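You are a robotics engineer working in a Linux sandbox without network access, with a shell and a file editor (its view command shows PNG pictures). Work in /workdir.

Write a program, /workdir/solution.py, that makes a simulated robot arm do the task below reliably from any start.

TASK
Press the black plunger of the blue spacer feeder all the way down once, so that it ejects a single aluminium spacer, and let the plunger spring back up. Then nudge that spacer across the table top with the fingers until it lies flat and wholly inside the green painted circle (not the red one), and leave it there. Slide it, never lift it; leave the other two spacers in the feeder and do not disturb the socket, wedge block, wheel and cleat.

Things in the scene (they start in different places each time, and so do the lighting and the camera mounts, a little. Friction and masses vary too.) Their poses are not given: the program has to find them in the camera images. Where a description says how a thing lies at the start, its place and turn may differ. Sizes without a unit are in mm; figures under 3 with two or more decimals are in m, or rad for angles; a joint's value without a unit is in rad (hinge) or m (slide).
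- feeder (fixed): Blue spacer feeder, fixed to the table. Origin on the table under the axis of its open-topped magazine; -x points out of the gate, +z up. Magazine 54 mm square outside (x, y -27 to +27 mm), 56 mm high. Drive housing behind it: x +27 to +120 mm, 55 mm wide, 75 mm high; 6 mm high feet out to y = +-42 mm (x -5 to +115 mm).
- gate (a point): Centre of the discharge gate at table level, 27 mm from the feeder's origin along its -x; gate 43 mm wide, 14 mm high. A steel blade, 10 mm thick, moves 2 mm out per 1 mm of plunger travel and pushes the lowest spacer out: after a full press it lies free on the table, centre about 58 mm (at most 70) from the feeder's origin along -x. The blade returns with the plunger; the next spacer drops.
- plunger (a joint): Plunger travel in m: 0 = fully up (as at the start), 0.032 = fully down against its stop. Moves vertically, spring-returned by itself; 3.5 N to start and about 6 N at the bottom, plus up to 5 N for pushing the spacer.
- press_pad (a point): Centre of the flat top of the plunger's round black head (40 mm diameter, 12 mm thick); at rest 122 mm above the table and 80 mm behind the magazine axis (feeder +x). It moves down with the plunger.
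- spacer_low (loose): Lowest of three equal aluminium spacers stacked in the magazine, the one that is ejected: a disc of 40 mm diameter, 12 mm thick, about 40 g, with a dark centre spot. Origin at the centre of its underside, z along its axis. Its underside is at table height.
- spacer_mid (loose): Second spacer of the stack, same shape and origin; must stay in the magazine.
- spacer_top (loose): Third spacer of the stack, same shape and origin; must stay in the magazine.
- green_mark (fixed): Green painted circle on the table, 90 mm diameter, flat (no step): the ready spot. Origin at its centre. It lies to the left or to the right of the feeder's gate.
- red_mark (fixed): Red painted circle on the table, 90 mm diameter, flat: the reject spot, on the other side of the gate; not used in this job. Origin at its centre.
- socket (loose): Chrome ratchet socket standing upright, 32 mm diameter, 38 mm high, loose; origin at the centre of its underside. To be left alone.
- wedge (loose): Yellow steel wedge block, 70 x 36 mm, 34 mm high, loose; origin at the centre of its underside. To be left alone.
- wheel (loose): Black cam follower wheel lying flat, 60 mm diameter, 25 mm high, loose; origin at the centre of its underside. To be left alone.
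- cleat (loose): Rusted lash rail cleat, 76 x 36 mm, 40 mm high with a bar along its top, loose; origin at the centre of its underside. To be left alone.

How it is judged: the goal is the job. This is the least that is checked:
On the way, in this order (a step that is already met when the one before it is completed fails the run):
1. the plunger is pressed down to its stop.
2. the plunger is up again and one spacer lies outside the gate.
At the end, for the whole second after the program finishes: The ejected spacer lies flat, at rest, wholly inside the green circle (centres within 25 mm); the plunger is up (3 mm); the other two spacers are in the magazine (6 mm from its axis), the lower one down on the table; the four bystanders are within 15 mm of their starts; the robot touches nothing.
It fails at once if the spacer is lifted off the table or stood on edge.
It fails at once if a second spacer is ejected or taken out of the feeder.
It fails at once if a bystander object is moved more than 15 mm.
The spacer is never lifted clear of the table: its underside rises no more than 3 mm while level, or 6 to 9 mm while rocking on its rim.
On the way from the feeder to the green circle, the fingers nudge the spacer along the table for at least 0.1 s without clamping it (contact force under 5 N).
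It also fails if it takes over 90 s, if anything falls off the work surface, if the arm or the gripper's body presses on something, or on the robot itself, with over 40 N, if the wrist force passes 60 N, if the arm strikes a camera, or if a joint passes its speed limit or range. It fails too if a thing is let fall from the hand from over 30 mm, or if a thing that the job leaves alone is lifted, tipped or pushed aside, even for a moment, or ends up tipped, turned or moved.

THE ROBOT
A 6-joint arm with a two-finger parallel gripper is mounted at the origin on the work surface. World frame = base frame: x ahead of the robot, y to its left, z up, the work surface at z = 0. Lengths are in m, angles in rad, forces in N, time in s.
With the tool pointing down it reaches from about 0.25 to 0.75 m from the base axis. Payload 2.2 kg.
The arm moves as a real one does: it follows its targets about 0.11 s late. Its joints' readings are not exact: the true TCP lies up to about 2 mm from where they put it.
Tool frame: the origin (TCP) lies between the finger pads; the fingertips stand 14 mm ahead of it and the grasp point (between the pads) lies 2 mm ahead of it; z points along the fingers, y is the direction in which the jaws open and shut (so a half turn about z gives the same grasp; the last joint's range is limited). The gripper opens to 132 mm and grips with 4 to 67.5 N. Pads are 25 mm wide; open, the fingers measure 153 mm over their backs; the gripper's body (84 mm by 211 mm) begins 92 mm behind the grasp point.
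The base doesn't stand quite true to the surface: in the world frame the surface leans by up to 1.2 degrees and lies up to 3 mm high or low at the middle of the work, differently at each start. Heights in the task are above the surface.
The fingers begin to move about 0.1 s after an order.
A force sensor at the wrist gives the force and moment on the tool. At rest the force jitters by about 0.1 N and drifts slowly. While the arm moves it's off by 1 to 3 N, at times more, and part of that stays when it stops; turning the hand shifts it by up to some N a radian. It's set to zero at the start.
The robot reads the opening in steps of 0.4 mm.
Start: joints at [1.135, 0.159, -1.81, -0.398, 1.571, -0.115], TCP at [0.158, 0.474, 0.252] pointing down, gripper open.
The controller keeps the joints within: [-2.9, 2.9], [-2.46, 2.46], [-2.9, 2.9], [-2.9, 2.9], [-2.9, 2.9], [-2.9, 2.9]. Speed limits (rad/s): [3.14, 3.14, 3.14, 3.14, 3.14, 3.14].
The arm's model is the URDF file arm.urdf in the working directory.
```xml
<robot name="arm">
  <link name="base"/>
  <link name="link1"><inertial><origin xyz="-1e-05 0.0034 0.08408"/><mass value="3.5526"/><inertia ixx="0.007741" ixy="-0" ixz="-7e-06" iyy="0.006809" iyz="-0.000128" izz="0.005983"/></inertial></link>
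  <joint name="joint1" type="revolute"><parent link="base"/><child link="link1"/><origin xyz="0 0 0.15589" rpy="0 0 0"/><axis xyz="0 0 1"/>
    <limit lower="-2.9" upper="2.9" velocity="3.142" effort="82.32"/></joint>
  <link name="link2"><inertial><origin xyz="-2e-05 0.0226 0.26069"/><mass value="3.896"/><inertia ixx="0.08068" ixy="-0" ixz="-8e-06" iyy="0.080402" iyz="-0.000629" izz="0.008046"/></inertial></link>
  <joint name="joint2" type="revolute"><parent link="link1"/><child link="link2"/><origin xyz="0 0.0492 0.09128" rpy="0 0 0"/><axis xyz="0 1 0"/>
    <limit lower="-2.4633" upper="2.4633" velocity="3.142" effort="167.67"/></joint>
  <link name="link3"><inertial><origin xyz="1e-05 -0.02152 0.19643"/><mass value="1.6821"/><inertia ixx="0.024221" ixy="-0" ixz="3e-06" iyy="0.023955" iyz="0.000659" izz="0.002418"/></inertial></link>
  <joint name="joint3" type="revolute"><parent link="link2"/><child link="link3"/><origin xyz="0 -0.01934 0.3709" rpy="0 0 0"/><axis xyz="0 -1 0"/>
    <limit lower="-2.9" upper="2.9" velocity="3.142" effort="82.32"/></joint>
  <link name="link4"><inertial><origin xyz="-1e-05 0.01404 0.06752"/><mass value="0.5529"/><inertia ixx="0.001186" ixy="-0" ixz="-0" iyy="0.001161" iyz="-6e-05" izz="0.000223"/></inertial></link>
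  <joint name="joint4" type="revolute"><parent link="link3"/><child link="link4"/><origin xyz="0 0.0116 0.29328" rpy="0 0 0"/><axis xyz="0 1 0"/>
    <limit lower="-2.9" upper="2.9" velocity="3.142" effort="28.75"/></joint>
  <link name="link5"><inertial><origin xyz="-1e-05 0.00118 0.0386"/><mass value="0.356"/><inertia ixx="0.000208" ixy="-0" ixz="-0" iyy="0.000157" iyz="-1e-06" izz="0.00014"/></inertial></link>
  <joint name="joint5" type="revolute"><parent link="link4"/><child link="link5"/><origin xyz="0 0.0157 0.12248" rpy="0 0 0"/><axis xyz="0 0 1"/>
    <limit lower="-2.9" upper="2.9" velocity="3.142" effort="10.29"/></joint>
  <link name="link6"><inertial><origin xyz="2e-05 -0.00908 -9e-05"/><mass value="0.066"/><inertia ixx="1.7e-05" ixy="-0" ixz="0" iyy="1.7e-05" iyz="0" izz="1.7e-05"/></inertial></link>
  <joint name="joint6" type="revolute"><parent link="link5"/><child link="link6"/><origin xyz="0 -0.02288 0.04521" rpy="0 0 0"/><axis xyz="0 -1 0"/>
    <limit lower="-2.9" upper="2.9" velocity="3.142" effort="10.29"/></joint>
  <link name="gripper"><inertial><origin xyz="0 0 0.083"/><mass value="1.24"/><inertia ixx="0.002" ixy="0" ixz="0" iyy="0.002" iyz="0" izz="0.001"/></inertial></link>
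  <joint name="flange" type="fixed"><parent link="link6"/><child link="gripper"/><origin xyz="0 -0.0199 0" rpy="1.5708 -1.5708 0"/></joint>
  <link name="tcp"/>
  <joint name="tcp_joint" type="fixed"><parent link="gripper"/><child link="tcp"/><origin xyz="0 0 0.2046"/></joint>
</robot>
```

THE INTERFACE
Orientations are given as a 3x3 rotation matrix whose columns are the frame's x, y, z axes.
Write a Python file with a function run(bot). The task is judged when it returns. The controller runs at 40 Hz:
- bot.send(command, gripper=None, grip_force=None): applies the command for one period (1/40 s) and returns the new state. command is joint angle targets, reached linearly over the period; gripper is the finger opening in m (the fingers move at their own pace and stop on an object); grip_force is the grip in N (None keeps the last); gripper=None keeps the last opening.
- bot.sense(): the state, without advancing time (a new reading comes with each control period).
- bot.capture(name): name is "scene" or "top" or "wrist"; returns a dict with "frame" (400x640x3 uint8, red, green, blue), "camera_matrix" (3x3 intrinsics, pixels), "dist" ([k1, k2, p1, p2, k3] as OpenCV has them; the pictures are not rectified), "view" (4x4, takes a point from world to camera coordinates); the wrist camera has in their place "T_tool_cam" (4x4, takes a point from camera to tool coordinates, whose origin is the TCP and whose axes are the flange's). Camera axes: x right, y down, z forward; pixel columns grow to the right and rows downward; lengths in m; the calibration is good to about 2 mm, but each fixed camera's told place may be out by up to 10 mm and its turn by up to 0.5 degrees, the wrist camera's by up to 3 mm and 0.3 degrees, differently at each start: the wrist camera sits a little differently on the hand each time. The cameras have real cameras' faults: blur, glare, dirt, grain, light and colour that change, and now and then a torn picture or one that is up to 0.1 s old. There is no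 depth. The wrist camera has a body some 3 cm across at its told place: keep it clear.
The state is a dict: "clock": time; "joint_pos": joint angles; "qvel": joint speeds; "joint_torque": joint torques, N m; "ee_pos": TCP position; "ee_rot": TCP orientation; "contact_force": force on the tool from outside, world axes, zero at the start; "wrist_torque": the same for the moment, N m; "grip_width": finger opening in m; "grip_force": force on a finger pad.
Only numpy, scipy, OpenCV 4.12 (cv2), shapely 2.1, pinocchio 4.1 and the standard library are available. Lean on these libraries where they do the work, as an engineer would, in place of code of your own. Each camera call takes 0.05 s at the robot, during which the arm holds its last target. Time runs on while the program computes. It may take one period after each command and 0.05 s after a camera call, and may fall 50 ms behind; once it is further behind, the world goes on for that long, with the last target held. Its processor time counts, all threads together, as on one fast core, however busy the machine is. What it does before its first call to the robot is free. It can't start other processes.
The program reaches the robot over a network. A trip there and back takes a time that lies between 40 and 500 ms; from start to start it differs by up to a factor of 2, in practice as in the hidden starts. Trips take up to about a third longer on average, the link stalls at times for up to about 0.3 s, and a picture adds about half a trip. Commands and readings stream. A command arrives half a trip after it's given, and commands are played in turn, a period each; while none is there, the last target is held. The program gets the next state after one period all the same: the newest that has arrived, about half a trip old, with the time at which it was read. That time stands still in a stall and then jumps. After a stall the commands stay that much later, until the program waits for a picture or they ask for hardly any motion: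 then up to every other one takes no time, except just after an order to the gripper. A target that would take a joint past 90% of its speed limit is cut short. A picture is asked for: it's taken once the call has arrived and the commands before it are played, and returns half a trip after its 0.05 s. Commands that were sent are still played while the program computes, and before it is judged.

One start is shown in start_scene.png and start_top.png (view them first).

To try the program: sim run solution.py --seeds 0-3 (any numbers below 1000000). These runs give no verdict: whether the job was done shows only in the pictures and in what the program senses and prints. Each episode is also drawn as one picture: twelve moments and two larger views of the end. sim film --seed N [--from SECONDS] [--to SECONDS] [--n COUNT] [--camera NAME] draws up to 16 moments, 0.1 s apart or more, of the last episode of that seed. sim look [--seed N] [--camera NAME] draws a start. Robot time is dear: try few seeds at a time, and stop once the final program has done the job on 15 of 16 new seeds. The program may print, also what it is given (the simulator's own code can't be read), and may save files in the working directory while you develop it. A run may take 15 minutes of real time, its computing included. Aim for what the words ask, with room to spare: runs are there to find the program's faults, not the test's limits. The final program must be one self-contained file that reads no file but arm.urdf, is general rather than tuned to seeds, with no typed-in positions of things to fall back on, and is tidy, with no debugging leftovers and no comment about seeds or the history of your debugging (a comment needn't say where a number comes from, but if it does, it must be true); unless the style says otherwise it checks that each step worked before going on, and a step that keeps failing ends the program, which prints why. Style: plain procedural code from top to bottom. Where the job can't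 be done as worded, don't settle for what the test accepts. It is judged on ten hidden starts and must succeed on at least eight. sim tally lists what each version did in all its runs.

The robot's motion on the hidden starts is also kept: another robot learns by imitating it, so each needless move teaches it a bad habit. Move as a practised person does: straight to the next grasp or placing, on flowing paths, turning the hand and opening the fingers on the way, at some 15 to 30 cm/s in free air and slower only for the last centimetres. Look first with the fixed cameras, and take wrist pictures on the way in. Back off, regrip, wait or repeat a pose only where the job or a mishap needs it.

View /workdir/start_scene.png

View /workdir/start_top.png

```bash
cd /workdir; ls -la; sim --help; cat arm.urdf | head -50; python3 -V; nproc
```

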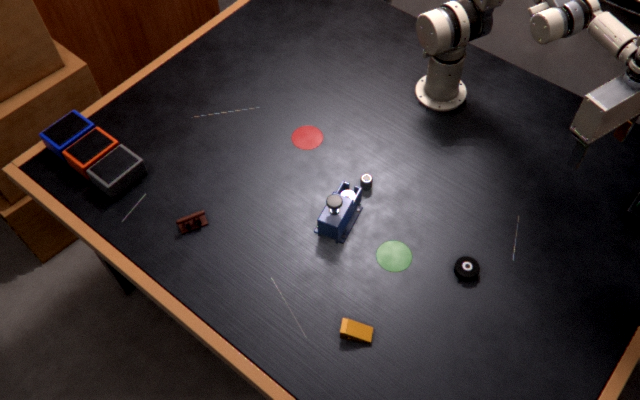

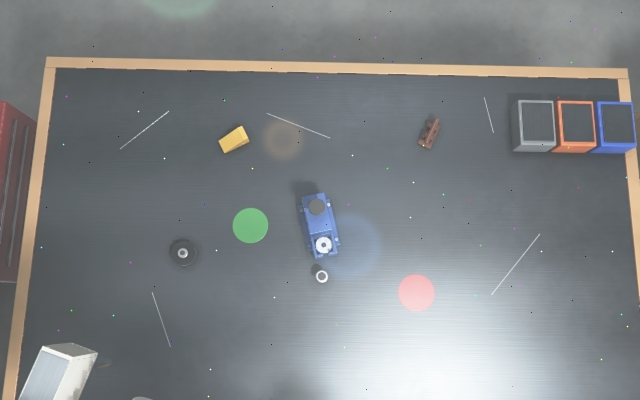

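```text
total 628
drwxr-xr-x  3 agent agent   4096 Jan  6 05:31 .
drwxr-xr-x 23 root  root    4096 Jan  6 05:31 ..
-rw-r--r--  1 agent agent   3021 Jan  1  1970 arm.urdf
drwxr-xr-x  2 agent agent   4096 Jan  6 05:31 pics
-rw-r--r--  1 agent agent 397273 Jan  1  1970 start_scene.png
-rw-r--r--  1 agent agent 228114 Jan  1  1970 start_top.png
usage: sim [-h] {run,look,film,tally} ...

positional arguments:
  {run,look,film,tally}

options:
  -h, --help            show this help message and exit
<robot name="arm">
  <link name="base"/>
  <link name="link1"><inertial><origin xyz="-1e-05 0.0034 0.08408"/><mass value="3.5526"/><inertia ixx="0.007741" ixy="-0" ixz="-7e-06" iyy="0.006809" iyz="-0.000128" izz="0.005983"/></inertial></link>
  <joint name="joint1" type="revolute"><parent link="base"/><child link="link1"/><origin xyz="0 0 0.15589" rpy="0 0 0"/><axis xyz="0 0 1"/>
    <limit lower="-2.9" upper="2.9" velocity="3.142" effort="82.32"/></joint>
  <link name="link2"><inertial><origin xyz="-2e-05 0.0226 0.26069"/><mass value="3.896"/><inertia ixx="0.08068" ixy="-0" ixz="-8e-06" iyy="0.080402" iyz="-0.000629" izz="0.008046"/></inertial></link>
  <joint name="joint2" type="revolute"><parent link="link1"/><child link="link2"/><origin xyz="0 0.0492 0.09128" rpy="0 0 0"/><axis xyz="0 1 0"/>
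    <limit lower="-2.4633" upper="2.4633" velocity="3.142" effort="167.67"/></joint>
  <link name="link3"><inertial><origin xyz="1e-05 -0.02152 0.19643"/><mass value="1.6821"/><inertia ixx="0.024221" ixy="-0" ixz="3e-06" iyy="0.023955" iyz="0.000659" izz="0.002418"/></inertial></link>
  <joint name="joint3" type="revolute"><parent link="link2"/><child link="link3"/><origin xyz="0 -0.01934 0.3709" rpy="0 0 0"/><axis xyz="0 -1 0"/>
    <limit lower="-2.9" upper="2.9" velocity="3.142" effort="82.32"/></joint>
  <link name="link4"><inertial><origin xyz="-1e-05 0.01404 0.06752"/><mass value="0.5529"/><inertia ixx="0.001186" ixy="-0" ixz="-0" iyy="0.001161" iyz="-6e-05" izz="0.000223"/></inertial></link>
  <joint name="joint4" type="revolute"><parent link="link3"/><child link="link4"/><origin xyz="0 0.0116 0.29328" rpy="0 0 0"/><axis xyz="0 1 0"/>
    <limit lower="-2.9" upper="2.9" velocity="3.142" effort="28.75"/></joint>
  <link name="link5"><inertial><origin xyz="-1e-05 0.00118 0.0386"/><mass value="0.356"/><inertia ixx="0.000208" ixy="-0" ixz="-0" iyy="0.000157" iyz="-1e-06" izz="0.00014"/></inertial></link>
  <joint name="joint5" type="revolute"><parent link="link4"/><child link="link5"/><origin xyz="0 0.0157 0.12248" rpy="0 0 0"/><axis xyz="0 0 1"/>
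    <limit lower="-2.9" upper="2.9" velocity="3.142" effort="10.29"/></joint>
  <link name="link6"><inertial><origin xyz="2e-05 -0.00908 -9e-05"/><mass value="0.066"/><inertia ixx="1.7e-05" ixy="-0" ixz="0" iyy="1.7e-05" iyz="0" izz="1.7e-05"/></inertial></link>
  <joint name="joint6" type="revolute"><parent link="link5"/><child link="link6"/><origin xyz="0 -0.02288 0.04521" rpy="0 0 0"/><axis xyz="0 -1 0"/>
    <limit lower="-2.9" upper="2.9" velocity="3.142" effort="10.29"/></joint>
  <link name="gripper"><inertial><origin xyz="0 0 0.083"/><mass value="1.24"/><inertia ixx="0.002" ixy="0" ixz="0" iyy="0.002" iyz="0" izz="0.001"/></inertial></link>
  <joint name="flange" type="fixed"><parent link="link6"/><child link="gripper"/><origin xyz="0 -0.0199 0" rpy="1.5708 -1.5708 0"/></joint>
  <link name="tcp"/>
  <joint name="tcp_joint" type="fixed"><parent link="gripper"/><child link="tcp"/><origin xyz="0 0 0.2046"/></joint>
</robot>Python 3.13.15
4
```

```bash
cd /workdir; for c in run look film tally; do sim $c --help; done; ls pics; for s in 0 1 2 3; do sim look --seed $s; done; ls pics
```

```text
usage: sim run [-h] [--seeds SEEDS] [--film] program

positional arguments:
  program

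options:
  -h, --help     show this help message and exit
  --seeds SEEDS
  --film
usage: sim look [-h] [--seed SEED] [--camera CAMERA]

options:
  -h, --help       show this help message and exit
  --seed SEED
  --camera CAMERA
usage: sim film [-h] [--seed SEED] [--from START] [--to STOP] [--n N]
                [--camera CAMERA]

options:
  -h, --help       show this help message and exit
  --seed SEED
  --from START
  --to STOP
  --n N
  --camera CAMERA
usage: sim tally [-h] [program]

positional arguments:
  program

options:
  -h, --help  show this help message and exit
picture: /workdir/pics/look_1.png
picture: /workdir/pics/look_2.png
picture: /workdir/pics/look_3.png
picture: /workdir/pics/look_4.png
look_1.png
look_2.png
look_3.png
look_4.png
```

View /workdir/pics/look_1.png

View /workdir/pics/look_2.png

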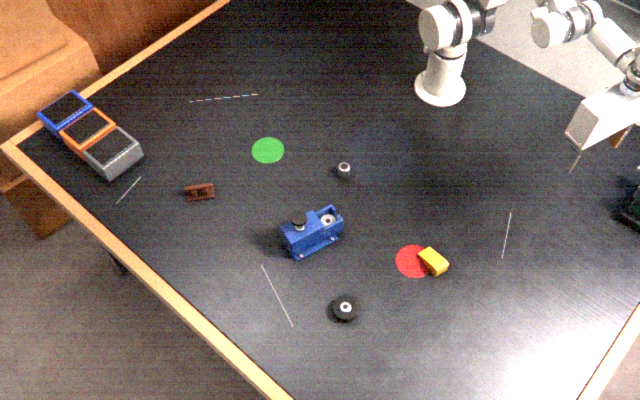

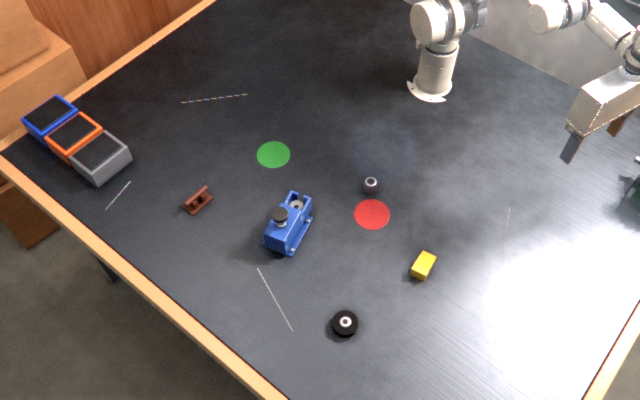

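```bash
cd /workdir; for s in $(seq 0 23); do sim look --seed $s --camera top; done >/dev/null; sim look --seed 0 --camera wrist; ls pics
python3 -c "
import cv2,numpy as np
ims=[cv2.imread(f'pics/look_{i}.png') for i in range(5,29)]
print(ims[0].shape)
for k in range(2):
    cv2.imwrite(f'm{k}.png',np.vstack([np.hstack(ims[k*12+r*3:k*12+r*3+3]) for r in range(4)]))
"
```

View /workdir/m0.png

View /workdir/m1.png

View /workdir/pics/look_29.png

```text
picture: /workdir/pics/look_29.png
look_1.png
look_10.png
look_11.png
look_12.png
look_13.png
look_14.png
look_15.png
look_16.png
look_17.png
look_18.png
look_19.png
look_2.png
look_20.png
look_21.png
look_22.png
look_23.png
look_24.png
look_25.png
look_26.png
look_27.png
look_28.png
look_29.png
look_3.png
look_4.png
look_5.png
look_6.png
look_7.png
look_8.png
look_9.png
(400, 640, 3)
```

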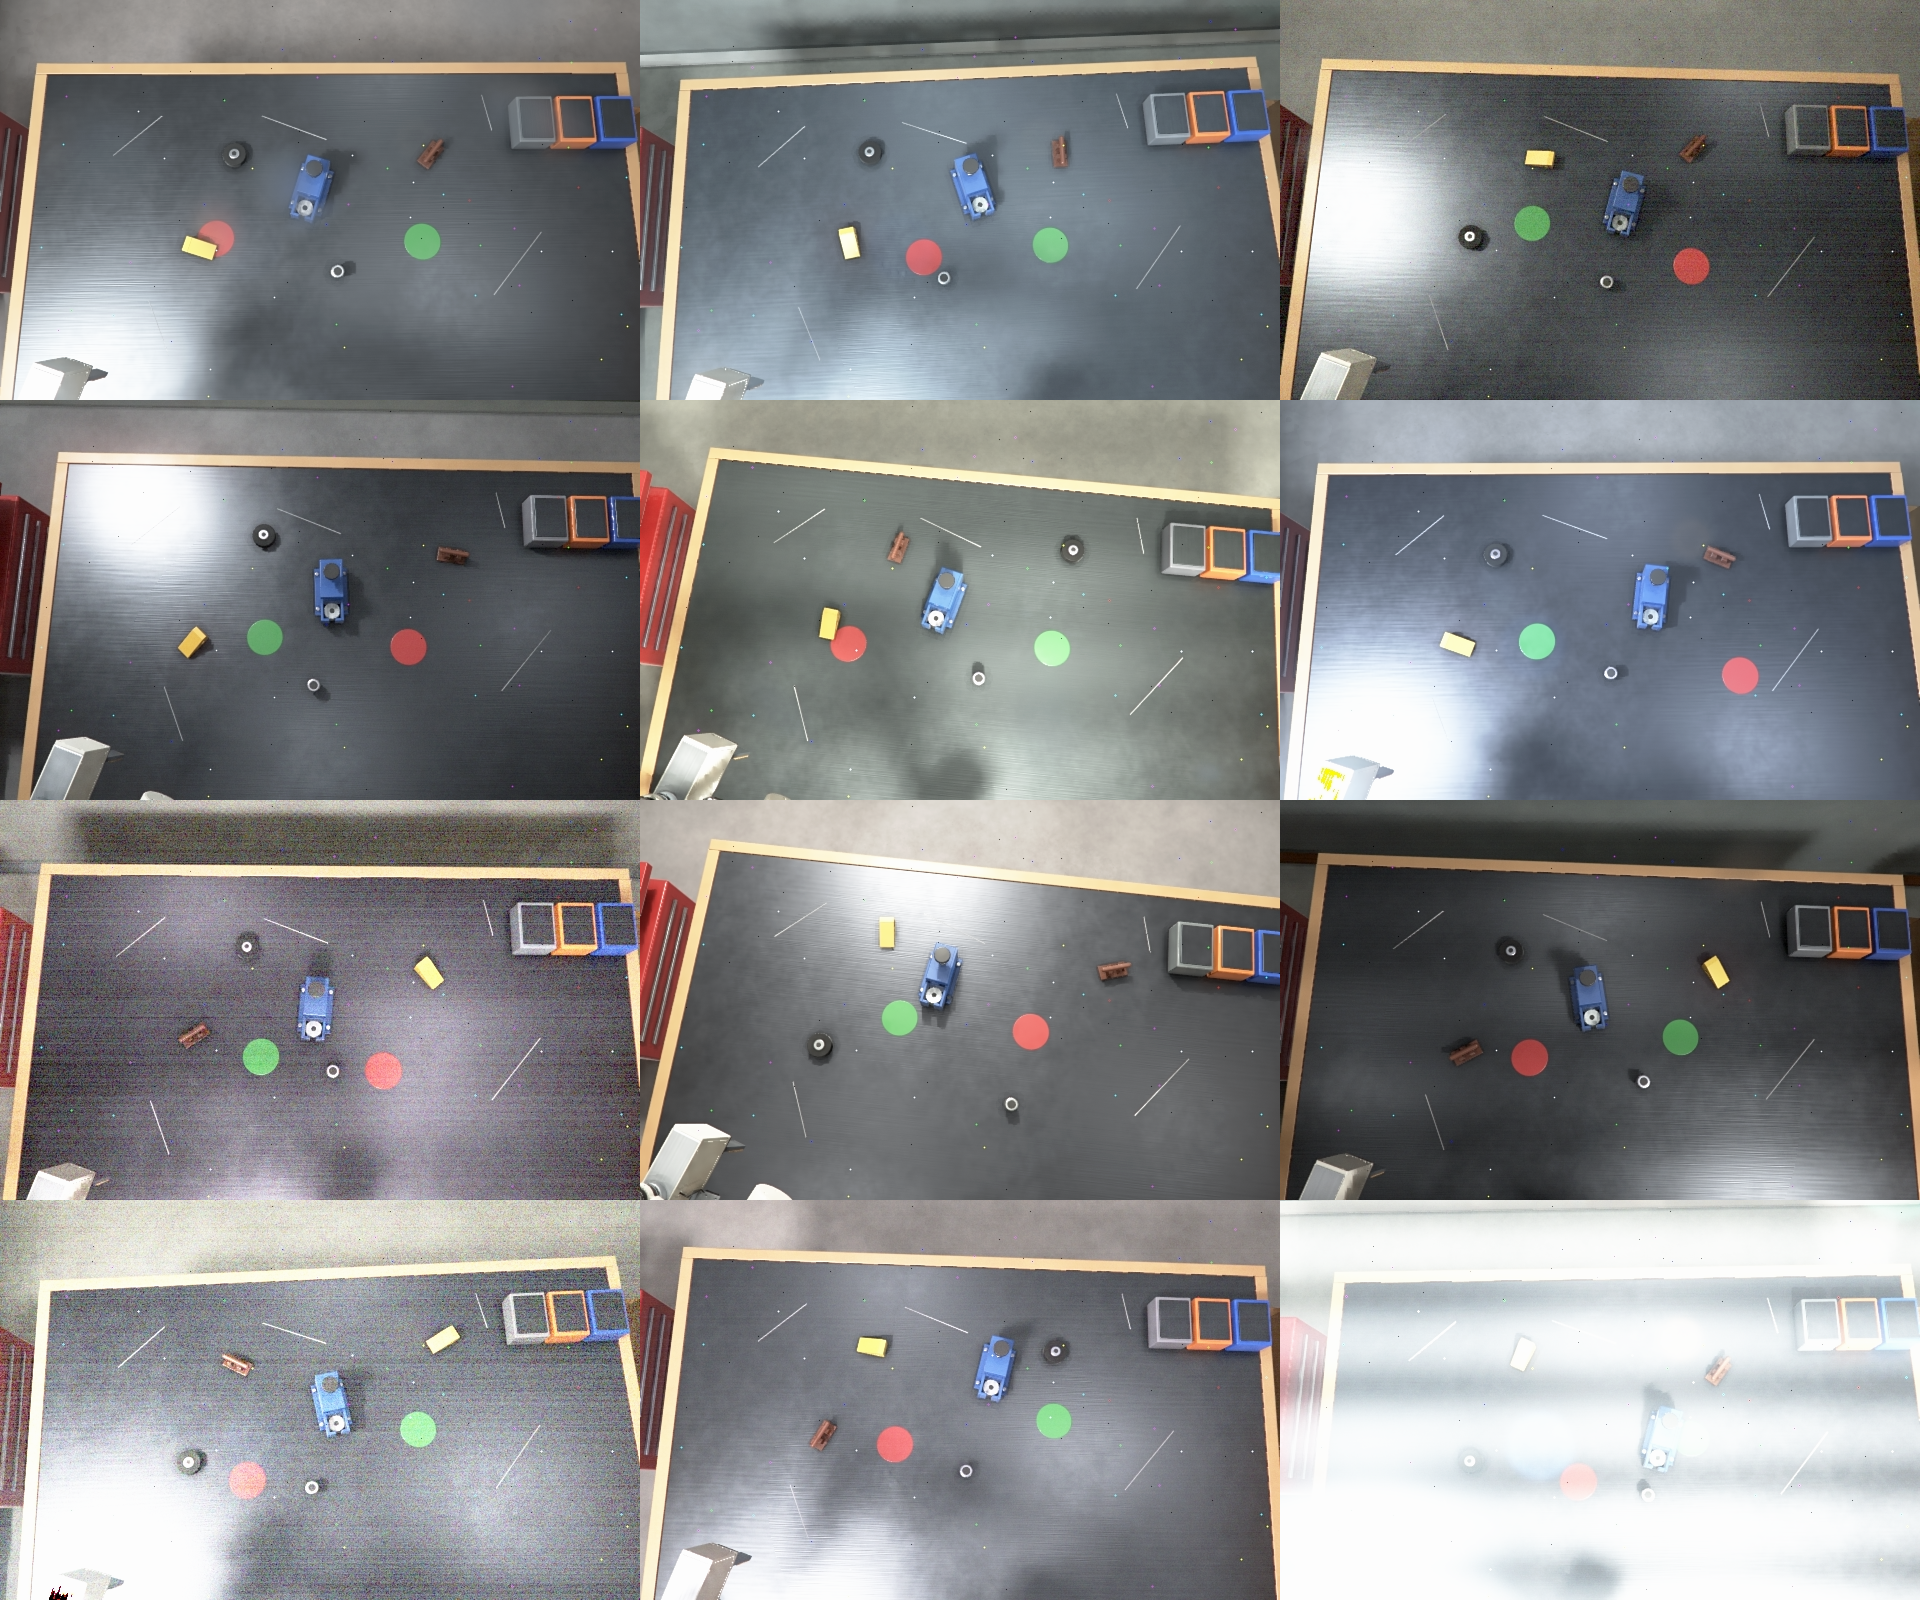

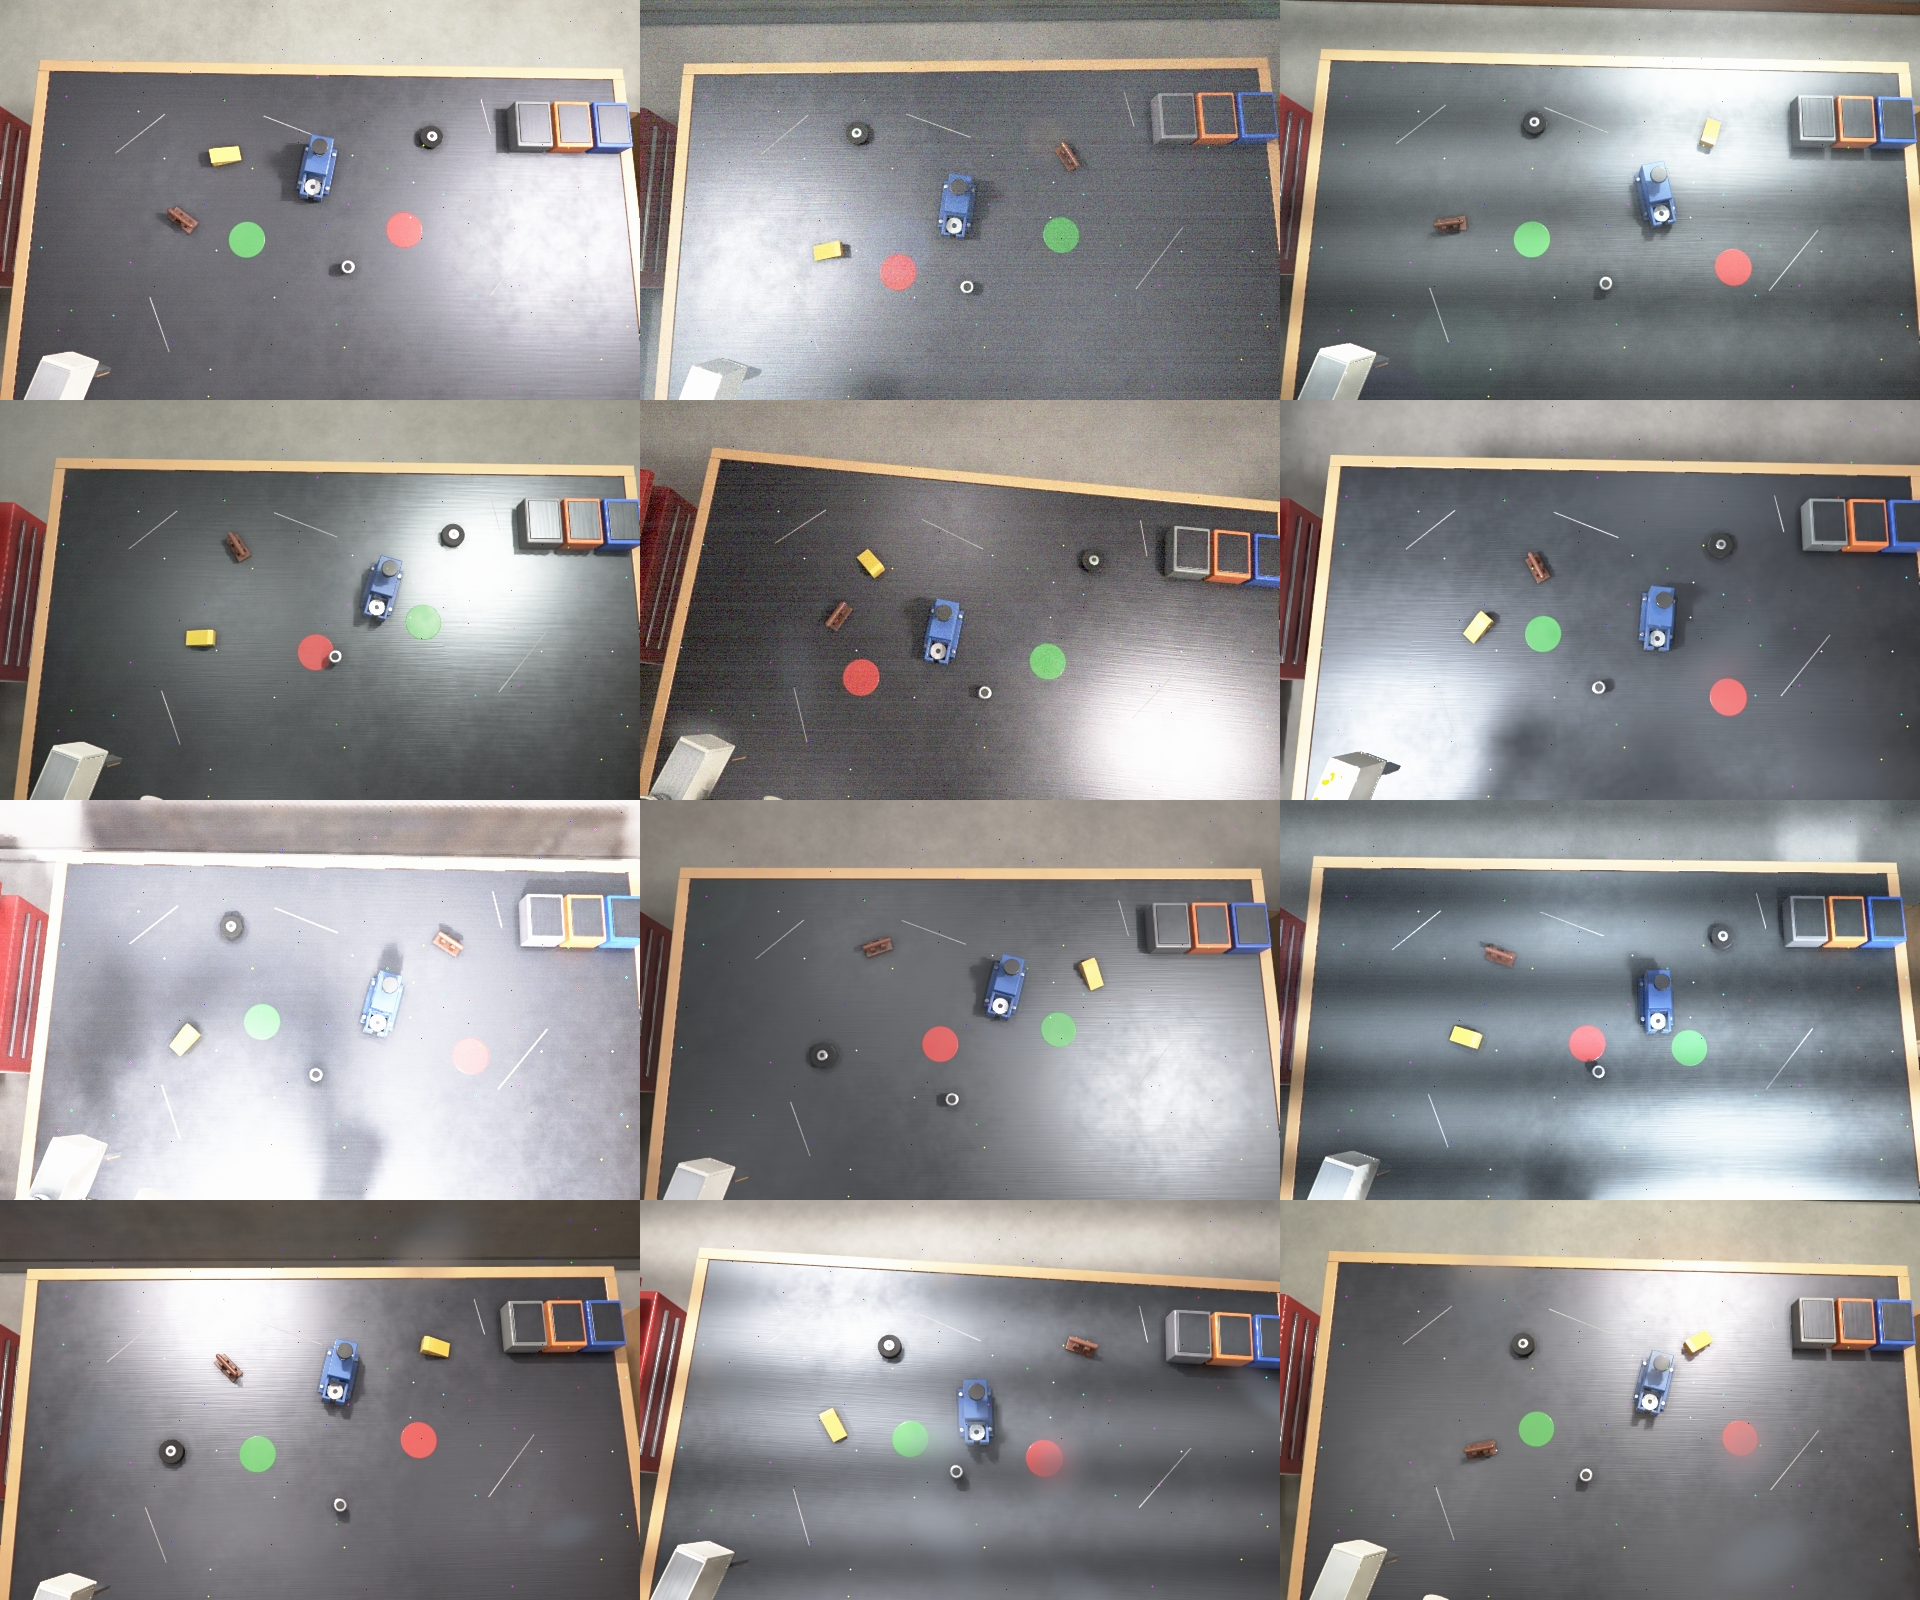

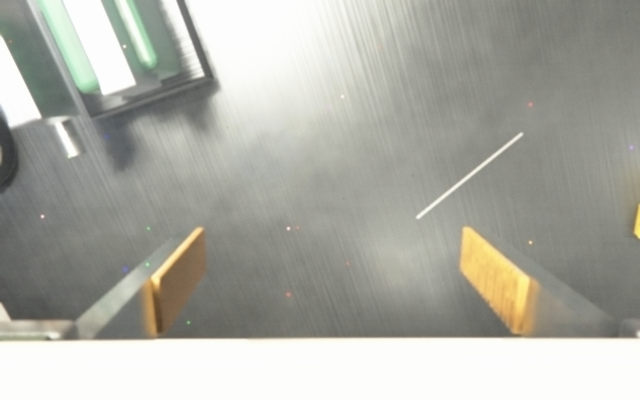

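```bash
cd /workdir; mkdir -p data; cat > probe0.py <<'E'
import numpy as np, pickle, time, os
def run(bot):
    np.set_printoptions(precision=4,suppress=True)
    s=bot.sense(); print(s)
    out=[]
    for n in ['top','scene','wrist','top','scene','top']:
        c=bot.capture(n); out.append((n,c)); print(n,bot.sense()['clock'])
        if len(out)<4: print({k:v for k,v in c.items() if k!='frame'})
    q=np.array(s['joint_pos'])
    for i in range(20):
        s=bot.send(q+np.array([0,0,0,0,0,0.004*i]),gripper=0.0); print(round(s['clock'],3),round(s['joint_pos'][5]-q[5],4),s['grip_width'])
    k=len(os.listdir('data'))
    pickle.dump(out,open(f'data/p0_{k}.pkl','wb'))
E
sim run probe0.py --seeds 11; ls data
```

```text
seed 11: ran (3.06 s)
  peaks (forces smoothed over 0.04 s; joint_speed as a share of its limit): {'wrist_N': 0.03, 'joint_speed': 0.05}
  printed:
    {'clock': 0.0, 'joint_pos': array([ 1.1354,  0.1595, -1.8107, -0.3972,  1.5708, -0.1146]), 'qvel': array([ 0.0005, -0.0002, -0.0012, -0.0015, -0.0001, -0.0005]), 'joint_torque': array([  0.1365, -22.863 ,  11.7649,  -2.976 ,   0.0177,  -0.0148]), 'ee_pos': array([0.1575, 0.4741, 0.2516]), 'ee_rot': array([[ 0.3153,  0.949 , -0.0009],
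           [ 0.949 , -0.3153, -0.002 ],
           [-0.0021, -0.0003, -1.    ]]), 'contact_force': array([0., 0., 0.]), 'wrist_torque': array([ 0.0027, -0.0051, -0.0045]), 'grip_force': 0.0, 'grip_width': 0.132471}
    top 0.15
    {'camera_matrix': array([[509.1,   0. , 317.3],
           [  0. , 509.1, 206.6],
           [  0. ,   0. ,   1. ]]), 'dist': array([-0.0003,  0.    ,  0.    ,  0.    ,  0.    ]), 'view': array([[-0.005 , -1.    , -0.0079,  0.0669],
           [-0.9801,  0.0064, -0.1983,  0.5734],
           [ 0.1984,  0.0067, -0.9801,  1.185 ],
           [ 0.    ,  0.    ,  0.    ,  1.    ]])}
    scene 0.35
    {'camera_matrix': array([[601.4,   0. , 327.4],
           [  0. , 601.4, 202.9],
           [  0. ,   0. ,   1. ]]), 'dist': array([0.0317, 0.    , 0.    , 0.    , 0.    ]), 'view': array([[-0.665 ,  0.7468, -0.0075,  0.3276],
           [ 0.6238,  0.5499, -0.5554, -0.3244],
           [-0.4106, -0.374 , -0.8316,  1.7765],
           [ 0.    ,  0.    ,  0.    ,  1.    ]])}
    wrist 0.55
    {'camera_matrix': array([[405.4222,   0.    , 318.8778],
           [  0.    , 405.4222, 195.3667],
           [  0.    ,   0.    ,   1.    ]]), 'dist': array([0., 0., 0., 0., 0.]), 'T_tool_cam': array([[ 0.0002, -0.9729, -0.2311,  0.0727],
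           [ 1.    ,  0.0002,  0.0001, -0.0075],
           [-0.    , -0.2311,  0.9729, -0.1854],
           [ 0.    ,  0.    ,  0.    ,  1.    ]])}
    top 0.7583
    scene 0.95
    top 1.15
    1.175 -0.0 0.132471
    1.2 0.0 0.132471
    1.225 -0.0 0.132471
    1.25 -0.0 0.132471
    1.275 -0.0 0.132471
    1.3 -0.0 0.132471
    1.325 -0.0 0.132471
    1.35 -0.0 0.132471
    1.375 0.0014 0.130317
    1.4 0.0042 0.126368
    1.425 0.0075 0.120983
    1.45 0.011 0.11488
    1.475 0.0147 0.108418
    1.5 0.0186 0.10159699999999999
    1.525 0.0225 0.094776
    1.55 0.0265 0.087955
    1.575 0.0306 0.080775
    1.6 0.0346 0.073954
    1.625 0.0386 0.066774
    1.642 0.0413 0.062107
seed 11 drawn, picture: /workdir/pics/film_1_11.png
1 run
p0_0.pkl
```

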